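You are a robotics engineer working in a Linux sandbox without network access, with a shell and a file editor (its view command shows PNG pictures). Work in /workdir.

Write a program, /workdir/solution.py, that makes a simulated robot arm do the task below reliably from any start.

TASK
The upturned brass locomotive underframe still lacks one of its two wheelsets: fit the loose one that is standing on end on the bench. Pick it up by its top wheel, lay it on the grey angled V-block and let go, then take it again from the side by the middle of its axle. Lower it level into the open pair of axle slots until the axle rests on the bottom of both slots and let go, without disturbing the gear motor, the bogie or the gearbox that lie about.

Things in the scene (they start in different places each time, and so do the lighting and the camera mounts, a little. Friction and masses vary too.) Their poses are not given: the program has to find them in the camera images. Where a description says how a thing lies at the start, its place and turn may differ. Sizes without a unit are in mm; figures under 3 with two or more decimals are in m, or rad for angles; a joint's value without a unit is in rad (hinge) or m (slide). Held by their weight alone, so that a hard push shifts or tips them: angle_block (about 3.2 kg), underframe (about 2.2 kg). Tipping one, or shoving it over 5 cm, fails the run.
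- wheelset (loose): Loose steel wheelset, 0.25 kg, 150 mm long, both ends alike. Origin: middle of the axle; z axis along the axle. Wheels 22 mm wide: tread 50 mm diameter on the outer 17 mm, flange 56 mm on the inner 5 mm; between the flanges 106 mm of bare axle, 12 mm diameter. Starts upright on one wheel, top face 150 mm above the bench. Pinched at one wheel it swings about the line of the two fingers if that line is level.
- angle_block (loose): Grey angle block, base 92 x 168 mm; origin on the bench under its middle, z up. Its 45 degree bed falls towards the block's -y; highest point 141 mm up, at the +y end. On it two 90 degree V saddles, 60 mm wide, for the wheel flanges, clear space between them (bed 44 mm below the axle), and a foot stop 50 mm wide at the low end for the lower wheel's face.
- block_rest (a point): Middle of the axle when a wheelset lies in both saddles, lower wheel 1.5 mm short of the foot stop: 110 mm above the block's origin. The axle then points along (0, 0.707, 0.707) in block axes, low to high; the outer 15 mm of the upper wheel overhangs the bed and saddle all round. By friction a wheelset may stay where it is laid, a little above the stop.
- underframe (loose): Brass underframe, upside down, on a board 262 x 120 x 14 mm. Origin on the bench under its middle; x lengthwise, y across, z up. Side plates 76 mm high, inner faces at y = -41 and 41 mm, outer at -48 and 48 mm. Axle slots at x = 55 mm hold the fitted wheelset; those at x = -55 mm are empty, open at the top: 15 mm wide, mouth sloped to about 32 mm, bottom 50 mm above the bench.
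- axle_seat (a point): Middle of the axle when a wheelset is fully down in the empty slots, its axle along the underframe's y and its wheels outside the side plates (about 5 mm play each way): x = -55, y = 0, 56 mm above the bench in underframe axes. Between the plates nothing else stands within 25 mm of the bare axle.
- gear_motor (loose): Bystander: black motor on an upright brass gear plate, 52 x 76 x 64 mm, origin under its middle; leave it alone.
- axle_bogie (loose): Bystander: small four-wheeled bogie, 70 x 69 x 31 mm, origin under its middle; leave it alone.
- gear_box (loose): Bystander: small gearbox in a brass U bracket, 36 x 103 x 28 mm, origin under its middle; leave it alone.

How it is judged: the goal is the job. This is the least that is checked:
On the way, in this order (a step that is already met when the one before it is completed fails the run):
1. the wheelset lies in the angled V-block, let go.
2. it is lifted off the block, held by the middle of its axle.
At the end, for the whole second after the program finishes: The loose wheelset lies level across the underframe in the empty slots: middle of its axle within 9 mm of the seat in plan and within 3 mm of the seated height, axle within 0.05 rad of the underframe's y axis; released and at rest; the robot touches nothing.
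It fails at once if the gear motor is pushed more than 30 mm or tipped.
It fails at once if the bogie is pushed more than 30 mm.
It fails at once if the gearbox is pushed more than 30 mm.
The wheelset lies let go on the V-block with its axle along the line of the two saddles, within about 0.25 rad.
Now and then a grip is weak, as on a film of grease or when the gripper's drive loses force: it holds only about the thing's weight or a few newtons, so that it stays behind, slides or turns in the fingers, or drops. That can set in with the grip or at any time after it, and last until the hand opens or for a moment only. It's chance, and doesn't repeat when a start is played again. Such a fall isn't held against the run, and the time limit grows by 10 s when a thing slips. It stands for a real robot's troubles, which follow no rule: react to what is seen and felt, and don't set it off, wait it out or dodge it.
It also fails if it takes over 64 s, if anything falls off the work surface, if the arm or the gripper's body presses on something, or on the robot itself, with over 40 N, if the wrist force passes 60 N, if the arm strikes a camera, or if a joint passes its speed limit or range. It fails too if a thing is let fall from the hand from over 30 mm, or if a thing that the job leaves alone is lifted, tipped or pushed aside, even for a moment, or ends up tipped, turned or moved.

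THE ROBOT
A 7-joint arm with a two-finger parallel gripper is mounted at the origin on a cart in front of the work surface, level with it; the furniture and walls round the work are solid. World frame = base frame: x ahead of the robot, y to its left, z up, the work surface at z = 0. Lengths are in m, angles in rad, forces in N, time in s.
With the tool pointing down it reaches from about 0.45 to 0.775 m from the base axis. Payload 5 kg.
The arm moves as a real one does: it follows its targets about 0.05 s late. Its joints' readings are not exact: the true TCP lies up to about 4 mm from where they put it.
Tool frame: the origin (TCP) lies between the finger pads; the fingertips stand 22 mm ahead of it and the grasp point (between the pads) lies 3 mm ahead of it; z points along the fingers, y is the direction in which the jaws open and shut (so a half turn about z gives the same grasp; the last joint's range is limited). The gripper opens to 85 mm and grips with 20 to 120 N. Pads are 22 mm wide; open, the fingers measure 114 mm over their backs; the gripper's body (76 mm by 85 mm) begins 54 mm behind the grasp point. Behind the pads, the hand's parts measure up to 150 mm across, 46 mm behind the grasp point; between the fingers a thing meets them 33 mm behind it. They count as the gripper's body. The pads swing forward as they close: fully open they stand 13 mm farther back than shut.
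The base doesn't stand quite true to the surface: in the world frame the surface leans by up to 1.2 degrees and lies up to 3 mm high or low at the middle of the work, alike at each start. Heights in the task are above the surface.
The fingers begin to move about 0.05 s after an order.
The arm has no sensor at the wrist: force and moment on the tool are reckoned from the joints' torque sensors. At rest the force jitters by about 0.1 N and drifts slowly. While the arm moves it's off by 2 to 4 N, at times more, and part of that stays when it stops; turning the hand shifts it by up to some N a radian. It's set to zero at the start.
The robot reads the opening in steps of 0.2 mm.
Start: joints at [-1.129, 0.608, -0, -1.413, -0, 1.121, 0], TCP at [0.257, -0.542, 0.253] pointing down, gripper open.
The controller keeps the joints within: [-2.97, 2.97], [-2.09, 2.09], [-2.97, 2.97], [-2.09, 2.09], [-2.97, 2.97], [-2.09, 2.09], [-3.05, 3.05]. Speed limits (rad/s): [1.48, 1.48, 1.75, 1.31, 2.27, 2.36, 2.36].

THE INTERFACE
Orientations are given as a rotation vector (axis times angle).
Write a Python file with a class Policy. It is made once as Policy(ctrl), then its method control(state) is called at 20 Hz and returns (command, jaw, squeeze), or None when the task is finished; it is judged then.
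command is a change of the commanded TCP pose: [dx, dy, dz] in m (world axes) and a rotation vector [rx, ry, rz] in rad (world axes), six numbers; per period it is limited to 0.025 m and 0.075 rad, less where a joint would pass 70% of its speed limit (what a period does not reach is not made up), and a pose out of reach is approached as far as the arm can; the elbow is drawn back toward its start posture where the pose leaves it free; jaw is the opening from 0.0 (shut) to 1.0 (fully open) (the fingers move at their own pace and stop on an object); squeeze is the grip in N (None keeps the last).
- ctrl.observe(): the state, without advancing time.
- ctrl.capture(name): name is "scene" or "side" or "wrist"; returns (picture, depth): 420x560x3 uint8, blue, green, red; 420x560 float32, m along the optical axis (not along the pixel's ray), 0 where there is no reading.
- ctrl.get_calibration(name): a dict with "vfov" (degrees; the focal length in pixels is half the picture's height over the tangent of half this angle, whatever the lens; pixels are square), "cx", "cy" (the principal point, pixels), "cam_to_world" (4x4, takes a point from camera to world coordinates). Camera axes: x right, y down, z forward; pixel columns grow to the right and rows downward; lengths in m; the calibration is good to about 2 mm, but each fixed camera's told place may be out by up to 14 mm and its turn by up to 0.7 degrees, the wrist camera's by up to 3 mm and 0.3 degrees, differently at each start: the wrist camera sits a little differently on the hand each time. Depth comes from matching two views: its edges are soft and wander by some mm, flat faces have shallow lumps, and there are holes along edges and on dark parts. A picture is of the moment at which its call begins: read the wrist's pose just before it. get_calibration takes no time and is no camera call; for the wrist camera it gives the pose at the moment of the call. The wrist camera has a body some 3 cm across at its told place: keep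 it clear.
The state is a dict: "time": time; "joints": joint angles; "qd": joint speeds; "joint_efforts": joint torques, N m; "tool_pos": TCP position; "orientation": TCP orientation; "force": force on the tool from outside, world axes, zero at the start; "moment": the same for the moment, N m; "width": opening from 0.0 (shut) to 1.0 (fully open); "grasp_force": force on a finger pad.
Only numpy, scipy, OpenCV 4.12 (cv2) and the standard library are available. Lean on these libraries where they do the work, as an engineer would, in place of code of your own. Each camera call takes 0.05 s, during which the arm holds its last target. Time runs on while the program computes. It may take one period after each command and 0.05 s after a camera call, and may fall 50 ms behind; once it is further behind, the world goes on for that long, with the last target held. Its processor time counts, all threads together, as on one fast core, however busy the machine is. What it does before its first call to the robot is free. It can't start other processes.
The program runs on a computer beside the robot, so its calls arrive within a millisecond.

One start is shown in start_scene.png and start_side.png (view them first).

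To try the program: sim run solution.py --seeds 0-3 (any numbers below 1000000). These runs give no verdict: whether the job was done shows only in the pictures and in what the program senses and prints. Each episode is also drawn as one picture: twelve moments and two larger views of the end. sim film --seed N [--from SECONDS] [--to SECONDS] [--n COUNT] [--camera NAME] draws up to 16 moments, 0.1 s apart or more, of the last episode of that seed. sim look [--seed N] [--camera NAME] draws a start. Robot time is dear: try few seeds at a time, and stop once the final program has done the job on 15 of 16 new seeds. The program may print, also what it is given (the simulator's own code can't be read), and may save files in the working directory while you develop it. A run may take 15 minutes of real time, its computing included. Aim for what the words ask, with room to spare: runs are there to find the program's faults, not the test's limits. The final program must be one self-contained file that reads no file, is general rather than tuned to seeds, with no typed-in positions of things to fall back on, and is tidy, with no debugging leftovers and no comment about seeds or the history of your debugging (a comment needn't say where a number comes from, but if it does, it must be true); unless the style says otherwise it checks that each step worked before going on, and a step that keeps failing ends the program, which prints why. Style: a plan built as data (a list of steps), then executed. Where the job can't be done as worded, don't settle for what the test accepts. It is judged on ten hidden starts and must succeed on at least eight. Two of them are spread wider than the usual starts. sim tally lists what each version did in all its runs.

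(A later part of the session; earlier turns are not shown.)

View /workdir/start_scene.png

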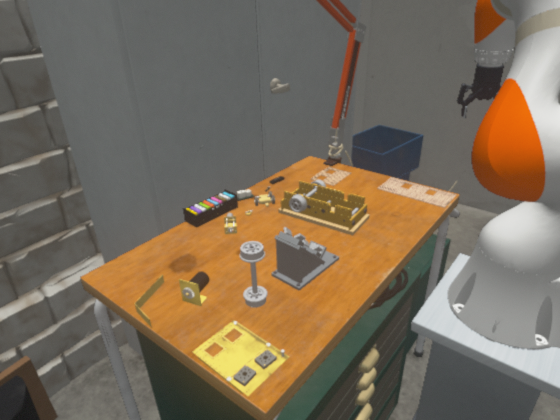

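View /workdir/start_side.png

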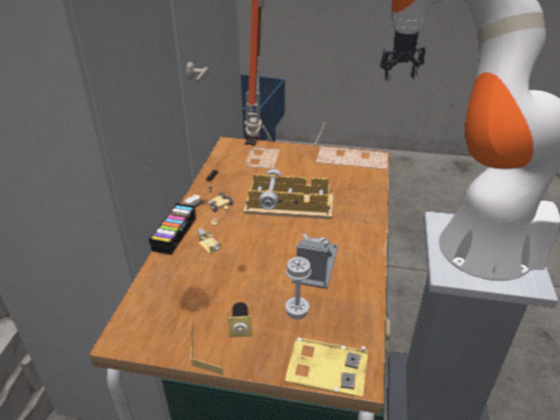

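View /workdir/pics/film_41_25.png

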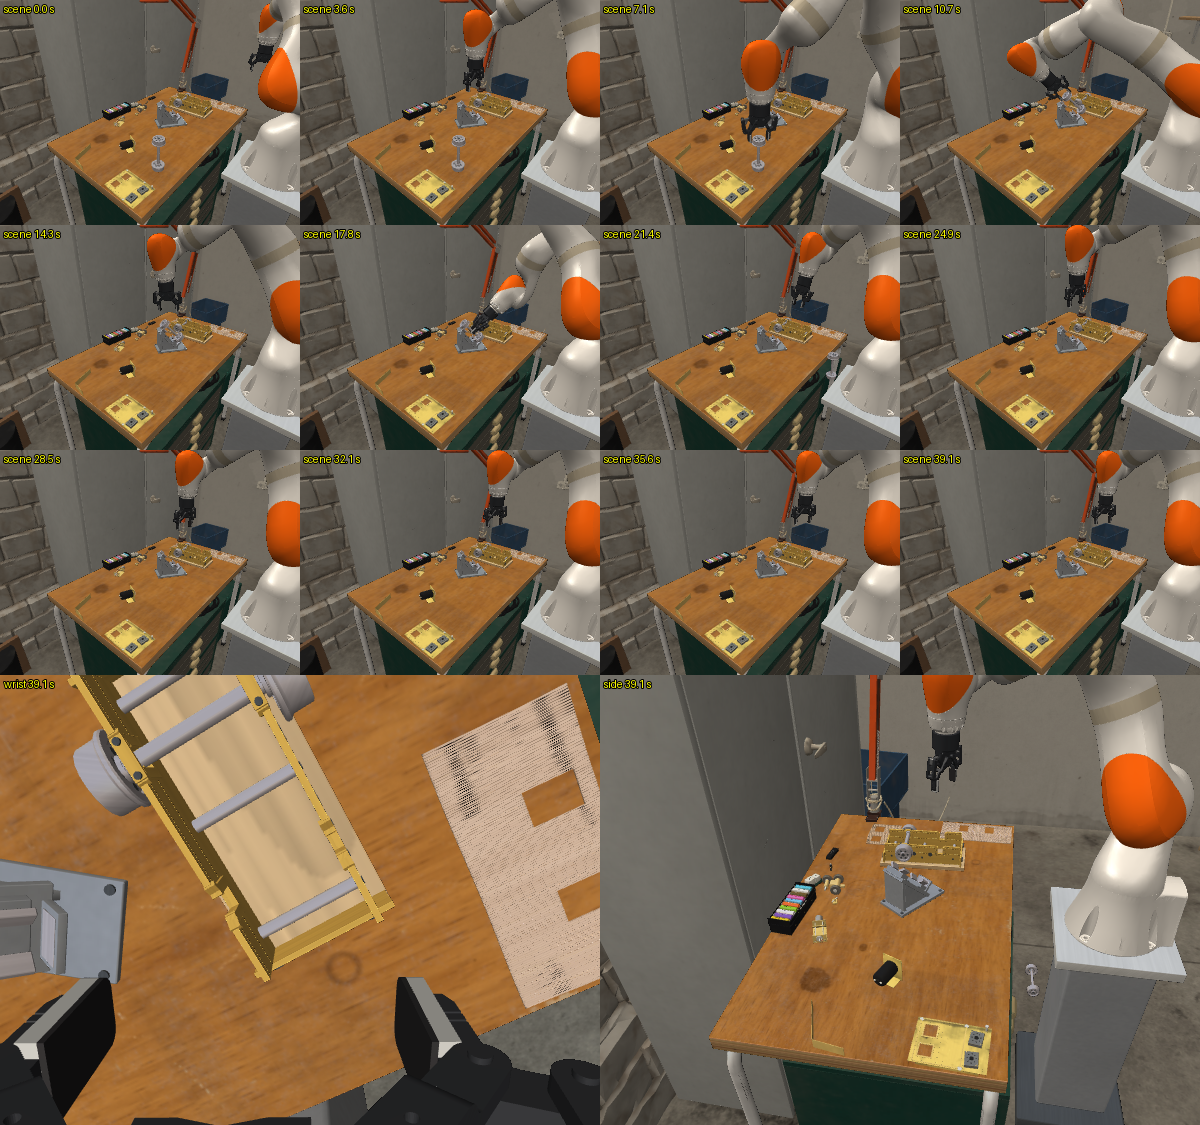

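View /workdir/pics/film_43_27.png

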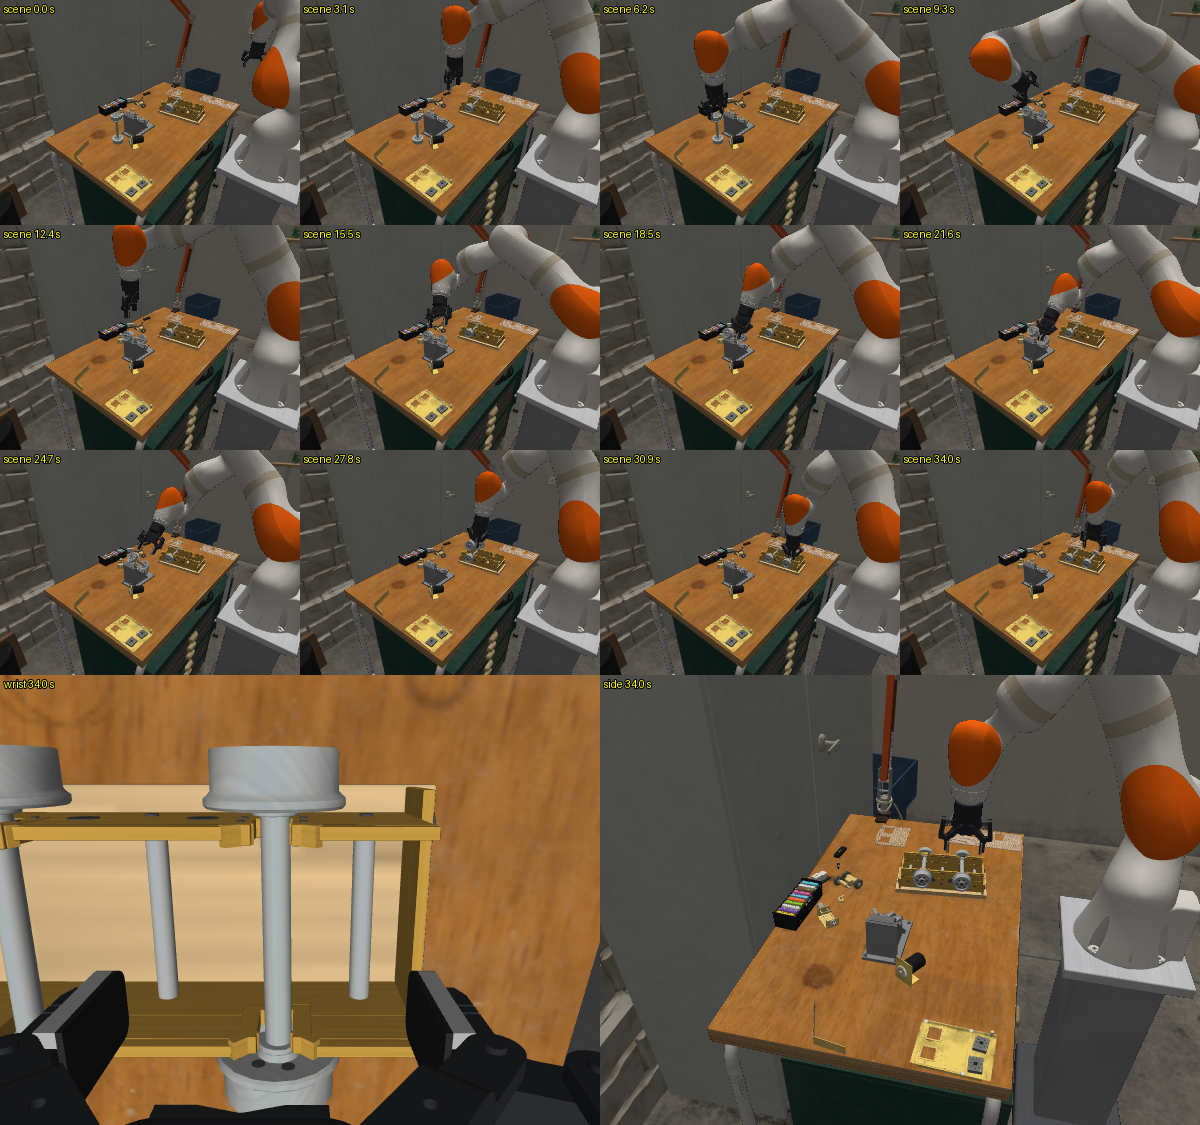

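```bash
cd /workdir; python3 - <<'E'
import re,collections
s=open('solution.py').read();c=collections.Counter(re.findall(r'\w+',s))
print('unused:',[n for n in set(re.findall(r'def (\w+)',s)+re.findall(r'\b[A-Z][A-Z_]{2,}\b',s)) if c[n]<2],len(s.splitlines()))
E
sed -n 1,72p solution.py; sim run solution.py --seeds 200-215 | tee final.txt | grep -v -e printed -e drawn
python3 - <<'E'
import re,cv2,numpy as np
f=re.findall(r'picture: (\S+)',open('final.txt').read());I=[cv2.resize(cv2.imread(x)[675:],None,fx=.55,fy=.55,interpolation=cv2.INTER_AREA) for x in f]
for n,J in(('a',I[:8]),('b',I[8:])): cv2.imwrite(n+'.png',np.vstack([np.hstack(J[i:i+2]) for i in range(0,8,2)]))
E
```

View /workdir/a.png

View /workdir/b.png

```text
unused: ['MORPH_GRADIENT', 'TCP', '__call__', 'control'] 1055
"""Fit the loose wheelset into the underframe, regripping it on the angled V-block.

The job is a list of steps (at the end of the file), which Policy executes. Every step checks
its own result. When a handling step fails, the wheelset is looked for again and the plan goes
on from where it is found. Things are located by fitting solid models to depth points.

Lengths are in mm, angles in rad, forces in N; poses are 4x4 matrices.
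"""
from collections import Counter, namedtuple
from contextlib import suppress
from itertools import product

import cv2
import numpy as np
from scipy import ndimage
from scipy.optimize import least_squares
from scipy.spatial import cKDTree
from scipy.spatial.transform import Rotation

X, Y, Z = np.eye(3)
NO_POINTS = np.empty((0, 3))
PERIOD = 0.05

# Arm: for each joint, its distance from the one before and its axis.
LINKS = [(0, Z), (360, Y), (0, Z), (420, -Y), (0, Z), (400, Y), (0, Z)]
SHOULDER = 360 * Z
WRIST_TO_TCP = 277.3
WRIST_REACH = (426, 805)
JOINT_SPEEDS = 0.6 * np.array([1.48, 1.48, 1.75, 1.31, 2.27, 2.36, 2.36])
MAX_TWIST = 2.3
TRAVEL_SPEED, APPROACH_SPEED, LOWERING_SPEED, TOUCH_SPEED = 380, 110, 55, 8
TURN_SPEED = 1.2
STANDOFF, CLEARANCE, TRIAL_LIFT = 65, 14, 19
CLUTTER_HEIGHT, HIGHEST_ARCH, CARRY_RISE = 66, 360, 45
BUMP_FORCE, TOUCH_FORCE = 20, 5

# Hand.
OPEN = 85.0
CLOSING_SQUEEZE, CARRYING_SQUEEZE, FULL_SQUEEZE = 35, 70, 120
PAD_HALF_WIDTH = 11
CAMERA = np.array([67, 11, -120])   # in tool axes
CAMERA_R = 28
KNUCKLE_Z = -44.2       # tool z of the rear face of the open finger's last link

# Wheelset and grips.
HALF_LENGTH, FLANGE_INNER, FLANGE_OUTER = 75, 53, 58
AXLE_R, TREAD_R, FLANGE_R = 6, 25, 28
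WHEEL_GRIP_Z = 5.5      # tool z of the top face: the pads stay within the block's overhang
# Grips on the axle: distance from its middle, and its tool z.
MIDDLE_GRIP = ((0, 3),)
ANY_GRIP = tuple(product((0, 14, -14, 28, -28), (3, 12)))
AXLE_JAW, WHEEL_JAW = 30, 70

# Fixtures, in their own axes.
BED_ALONG = np.array([0, 1, 1]) / np.sqrt(2)
BED_NORMAL = np.array([0, -1, 1]) / np.sqrt(2)
STOP_MARGIN = 1         # extra gap left to the block's foot stop
# Where a wheelset rests, the height from which it is lowered, and how far it may lie off that
# place: along its axle, across it and in angle.
Site = namedtuple("Site", "middle axis up hover play")
SITES = {
    "block": Site(np.array([0, 0, 110.0]), BED_ALONG, BED_NORMAL, 40, (10, 5, 0.1)),
    "frame": Site(np.array([-55, 0, 56.0]), Y, Z, 60, (7, 2.5, 0.04)),
}
# A fixture's upper part, by which it is first found: band of heights, middle and radius in plan.
Top = namedtuple("Top", "low high middle radius")
TOPS = {"block": Top(100, 145, 62 * Y, 50), "frame": Top(55, 90, 10 * X, 130)}

MAX_FAILURES = 4


class StepFailed(Exception):
seed 200: ran (26.41 s, 0.41 s of it while the program computed)
  peaks (forces smoothed over 0.04 s; joint_speed as a share of its limit): {'wrist_N': 17.13, 'joint_speed': 0.63}
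    The grip is giving: squeezing harder.
    The wheelset is fitted: its middle is seen 0.4 mm from the seat.
seed 201: ran (25.03 s, 0.28 s of it while the program computed)
  peaks (forces smoothed over 0.04 s; joint_speed as a share of its limit): {'wrist_N': 20.29, 'joint_speed': 0.63}
    The grip is giving: squeezing harder.
    The wheelset is fitted: its middle is seen 0.5 mm from the seat.
seed 202: ran (30.18 s, 0.28 s of it while the program computed)
  peaks (forces smoothed over 0.04 s; joint_speed as a share of its limit): {'wrist_N': 23.3, 'joint_speed': 0.61}
    The grip is giving: squeezing harder.
    Could not lift by the wheel: the grip does not hold the wheelset firmly.
    The wheelset is fitted: its middle is seen 0.4 mm from the seat.
seed 203: ran (24.97 s, 0.32 s of it while the program computed)
  peaks (forces smoothed over 0.04 s; joint_speed as a share of its limit): {'wrist_N': 13.14, 'joint_speed': 0.48}
    The grip is giving: squeezing harder.
    The wheelset is fitted: its middle is seen 0.7 mm from the seat.
seed 204: ran (25.86 s, 0.31 s of it while the program computed)
  peaks (forces smoothed over 0.04 s; joint_speed as a share of its limit): {'wrist_N': 13.83, 'joint_speed': 0.59}
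    The wheelset is fitted: its middle is seen 0.5 mm from the seat.
seed 205: ran (24.77 s, 0.32 s of it while the program computed)
  peaks (forces smoothed over 0.04 s; joint_speed as a share of its limit): {'wrist_N': 13.73, 'joint_speed': 0.63}
    The wheelset is fitted: its middle is seen 0.6 mm from the seat.
seed 206: ran (24.97 s, 0.32 s of it while the program computed)
  peaks (forces smoothed over 0.04 s; joint_speed as a share of its limit): {'wrist_N': 14.11, 'joint_speed': 0.5}
    The wheelset is fitted: its middle is seen 0.4 mm from the seat.
seed 207: ran (25.09 s, 0.34 s of it while the program computed)
  peaks (forces smoothed over 0.04 s; joint_speed as a share of its limit): {'wrist_N': 17.15, 'joint_speed': 0.59}
    The wheelset is fitted: its middle is seen 0.3 mm from the seat.
seed 208: ran (25.57 s, 0.32 s of it while the program computed)
  peaks (forces smoothed over 0.04 s; joint_speed as a share of its limit): {'wrist_N': 12.9, 'joint_speed': 0.47}
    The wheelset is fitted: its middle is seen 0.6 mm from the seat.
seed 209: ran (25.32 s, 0.33 s of it while the program computed)
  peaks (forces smoothed over 0.04 s; joint_speed as a share of its limit): {'wrist_N': 12.66, 'joint_speed': 0.61}
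    The wheelset is fitted: its middle is seen 0.1 mm from the seat.
seed 210: ran (25.44 s, 0.29 s of it while the program computed)
  peaks (forces smoothed over 0.04 s; joint_speed as a share of its limit): {'wrist_N': 17.03, 'joint_speed': 0.58}
    The grip is giving: squeezing harder.
    The wheelset is fitted: its middle is seen 0.4 mm from the seat.
seed 211: ran (31.2 s, 0.4 s of it while the program computed)
  peaks (forces smoothed over 0.04 s; joint_speed as a share of its limit): {'wrist_N': 13.73, 'joint_speed': 0.6}
    The grip is giving: squeezing harder.
    Could not lift off the block: the grip does not hold the wheelset firmly.
    The grip is giving: squeezing harder.
    The wheelset is fitted: its middle is seen 0.9 mm from the seat.
seed 212: ran (25.72 s, 0.37 s of it while the program computed)
  peaks (forces smoothed over 0.04 s; joint_speed as a share of its limit): {'wrist_N': 13.42, 'joint_speed': 0.49}
    The grip is giving: squeezing harder.
    The wheelset is fitted: its middle is seen 0.5 mm from the seat.
seed 213: ran (26.17 s, 0.33 s of it while the program computed)
  peaks (forces smoothed over 0.04 s; joint_speed as a share of its limit): {'wrist_N': 10.8, 'joint_speed': 0.64}
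    The wheelset is fitted: its middle is seen 0.3 mm from the seat.
seed 214: ran (24.97 s, 0.32 s of it while the program computed)
  peaks (forces smoothed over 0.04 s; joint_speed as a share of its limit): {'wrist_N': 12.66, 'joint_speed': 0.61}
    The wheelset is fitted: its middle is seen 0.7 mm from the seat.
seed 215: ran (24.84 s, 0.34 s of it while the program computed)
  peaks (forces smoothed over 0.04 s; joint_speed as a share of its limit): {'wrist_N': 13.21, 'joint_speed': 0.49}
    The wheelset is fitted: its middle is seen 0.8 mm from the seat.
16 run
```

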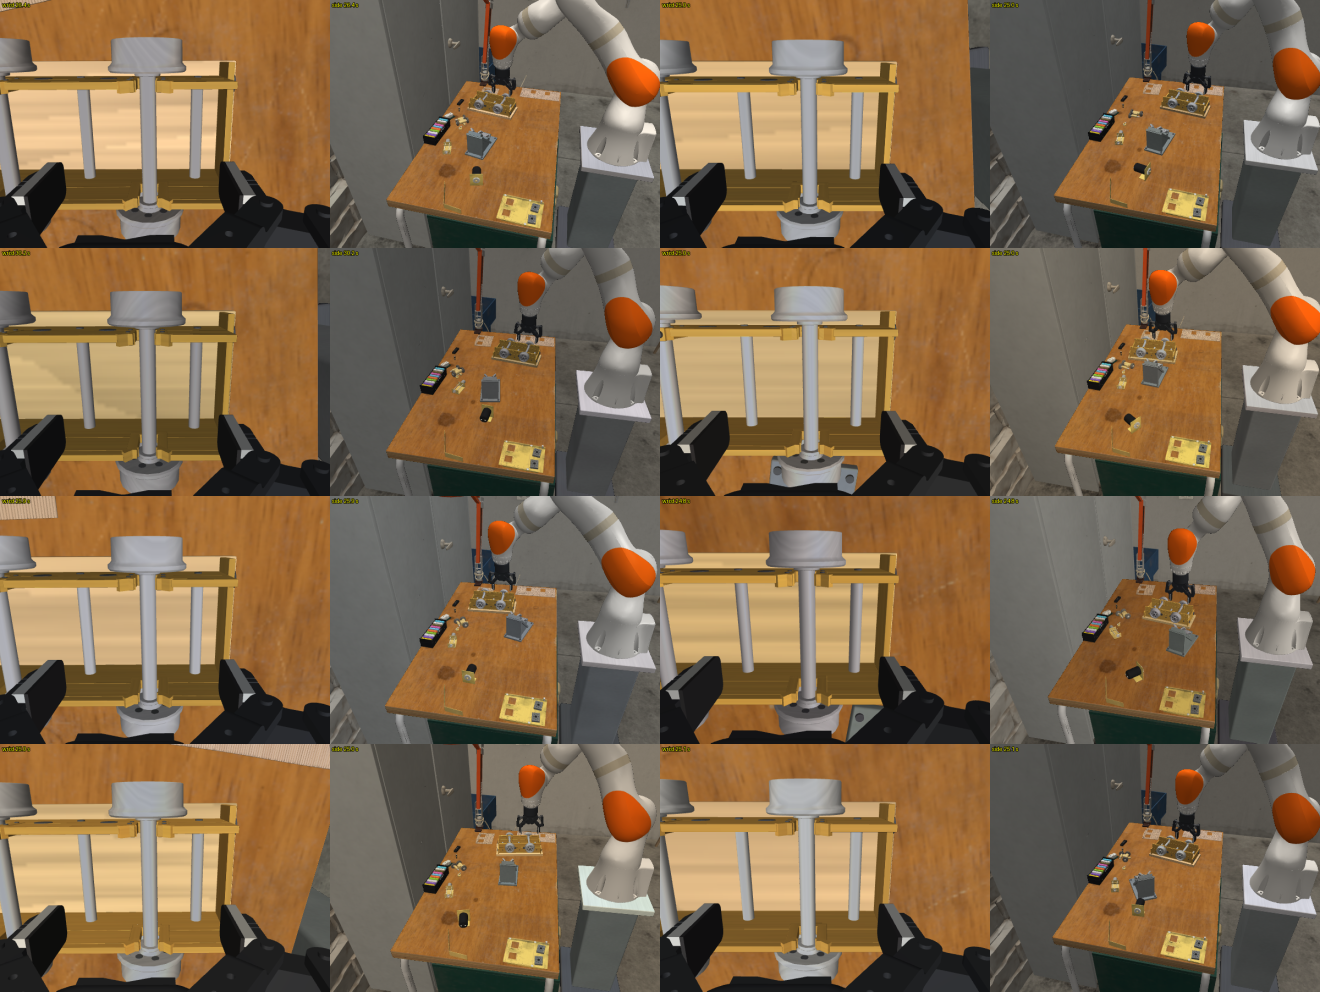

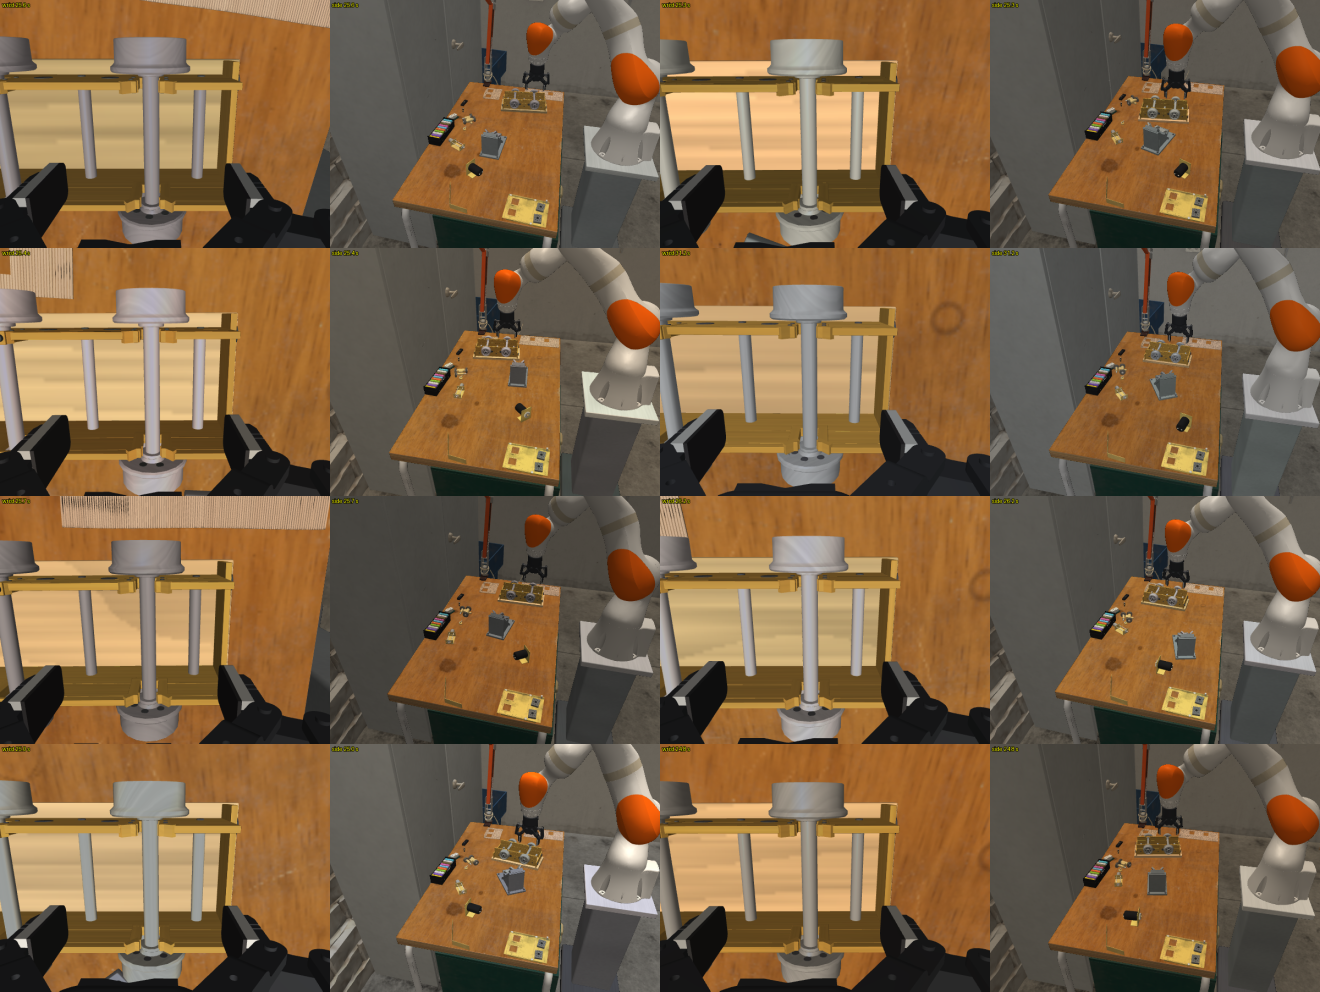

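```bash
cd /workdir; sim tally; rm -rf d v.py v[2-5].py probe*.py off.py ed.py dev.py devrun.py lg.py a.png b.png c.png final.txt __pycache__; ls
```

```text
versions 1-4: 19 runs
version 5, devrun.py: 1 runs, on seeds 9; peak wrist force 15 N, highest fall 0 mm, largest shift of a thing to be left alone 0 mm
version 6, devrun.py: 2 runs, on seeds 10-11; peak wrist force 20 N, highest fall 68 mm, largest shift of a thing to be left alone 0 mm
version 7, devrun.py: 2 runs, on seeds 12-13; peak wrist force 15 N, highest fall 72 mm, largest shift of a thing to be left alone 0 mm
version 8, devrun.py: 2 runs, on seeds 14-15; peak wrist force 17 N, highest fall 4 mm, largest shift of a thing to be left alone 0 mm
version 9, solution.py: 8 runs, on seeds 100-107; peak wrist force 20 N, highest fall 0 mm, largest shift of a thing to be left alone 0 mm
version 10, devrun.py: 2 runs, on seeds 20-21; peak wrist force 40 N, highest fall 69 mm, largest shift of a thing to be left alone 0 mm
version 11, devrun.py: 1 runs, on seeds 22; peak wrist force 11 N, highest fall 0 mm, largest shift of a thing to be left alone 0 mm
version 12, devrun.py: 1 runs, on seeds 23; peak wrist force 12 N, highest fall 26 mm, largest shift of a thing to be left alone 0 mm
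version 13, devrun.py: 1 runs, on seeds 24; peak wrist force 12 N, highest fall 0 mm, largest shift of a thing to be left alone 0 mm
version 14, devrun.py: 2 runs, on seeds 23,25; peak wrist force 20 N, highest fall 576 mm, largest shift of a thing to be left alone 0 mm
version 15, devrun.py: 2 runs, on seeds 26-27; peak wrist force 20 N, highest fall 99 mm, largest shift of a thing to be left alone 36 mm
version 16, solution.py as it stands: 16 runs, on seeds 200-215; peak wrist force 23 N, highest fall 0 mm, largest shift of a thing to be left alone 0 mm
pics
solution.py
start_scene.png
start_side.png
```

```bash
cd /workdir; a=$(sim film --seed 26 --from 8.2 --to 10.4 --n 12 --camera side | awk '{print $NF}'); b=$(sim film --seed 26 --from 12.8 --to 18.3 --n 12 --camera wrist | awk '{print $NF}'); cp $a pics/drop26.png; cp $b pics/recover26.png
```

View /workdir/pics/drop26.png

View /workdir/pics/recover26.png

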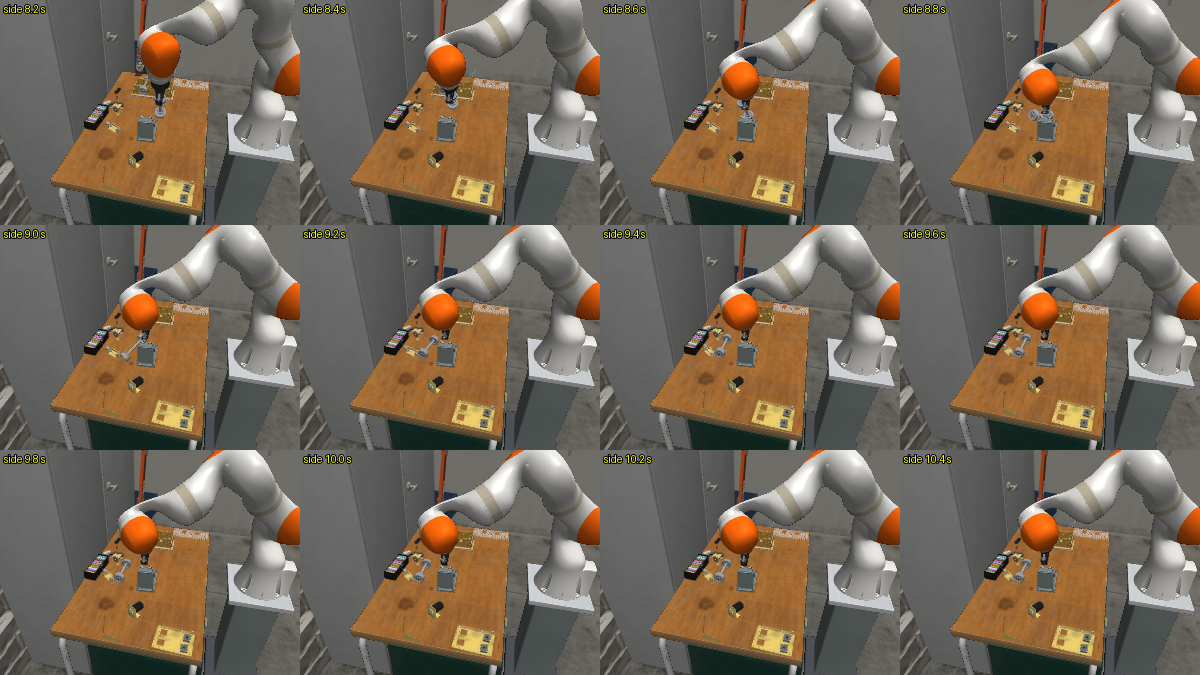

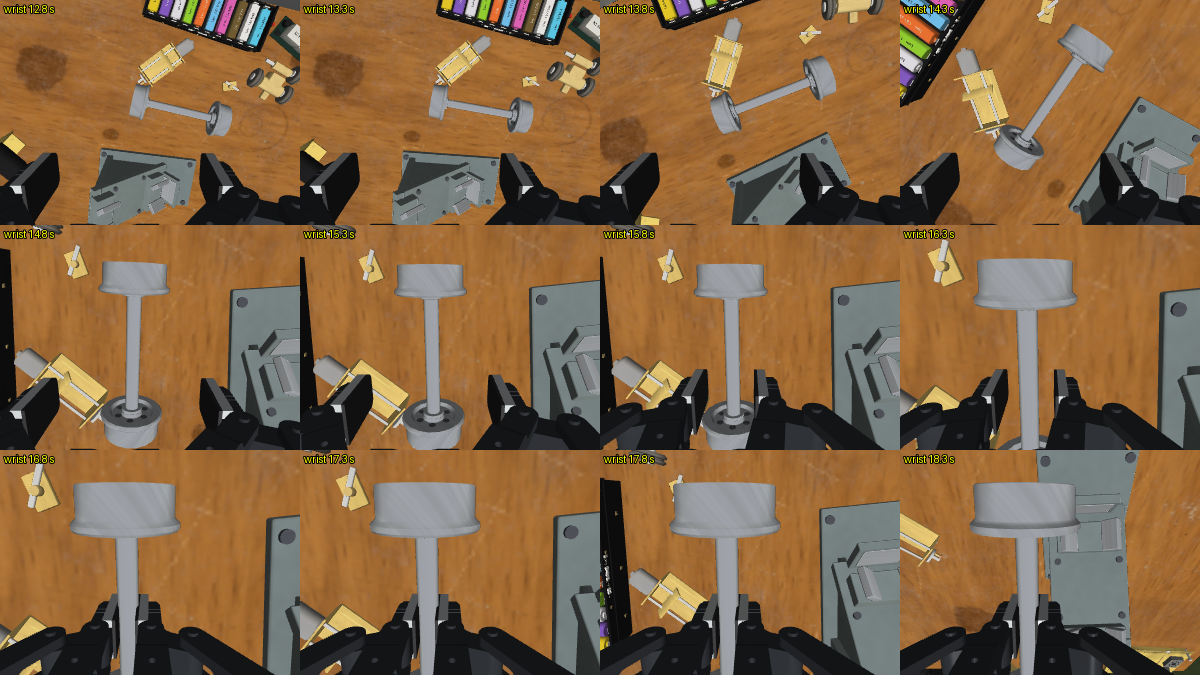

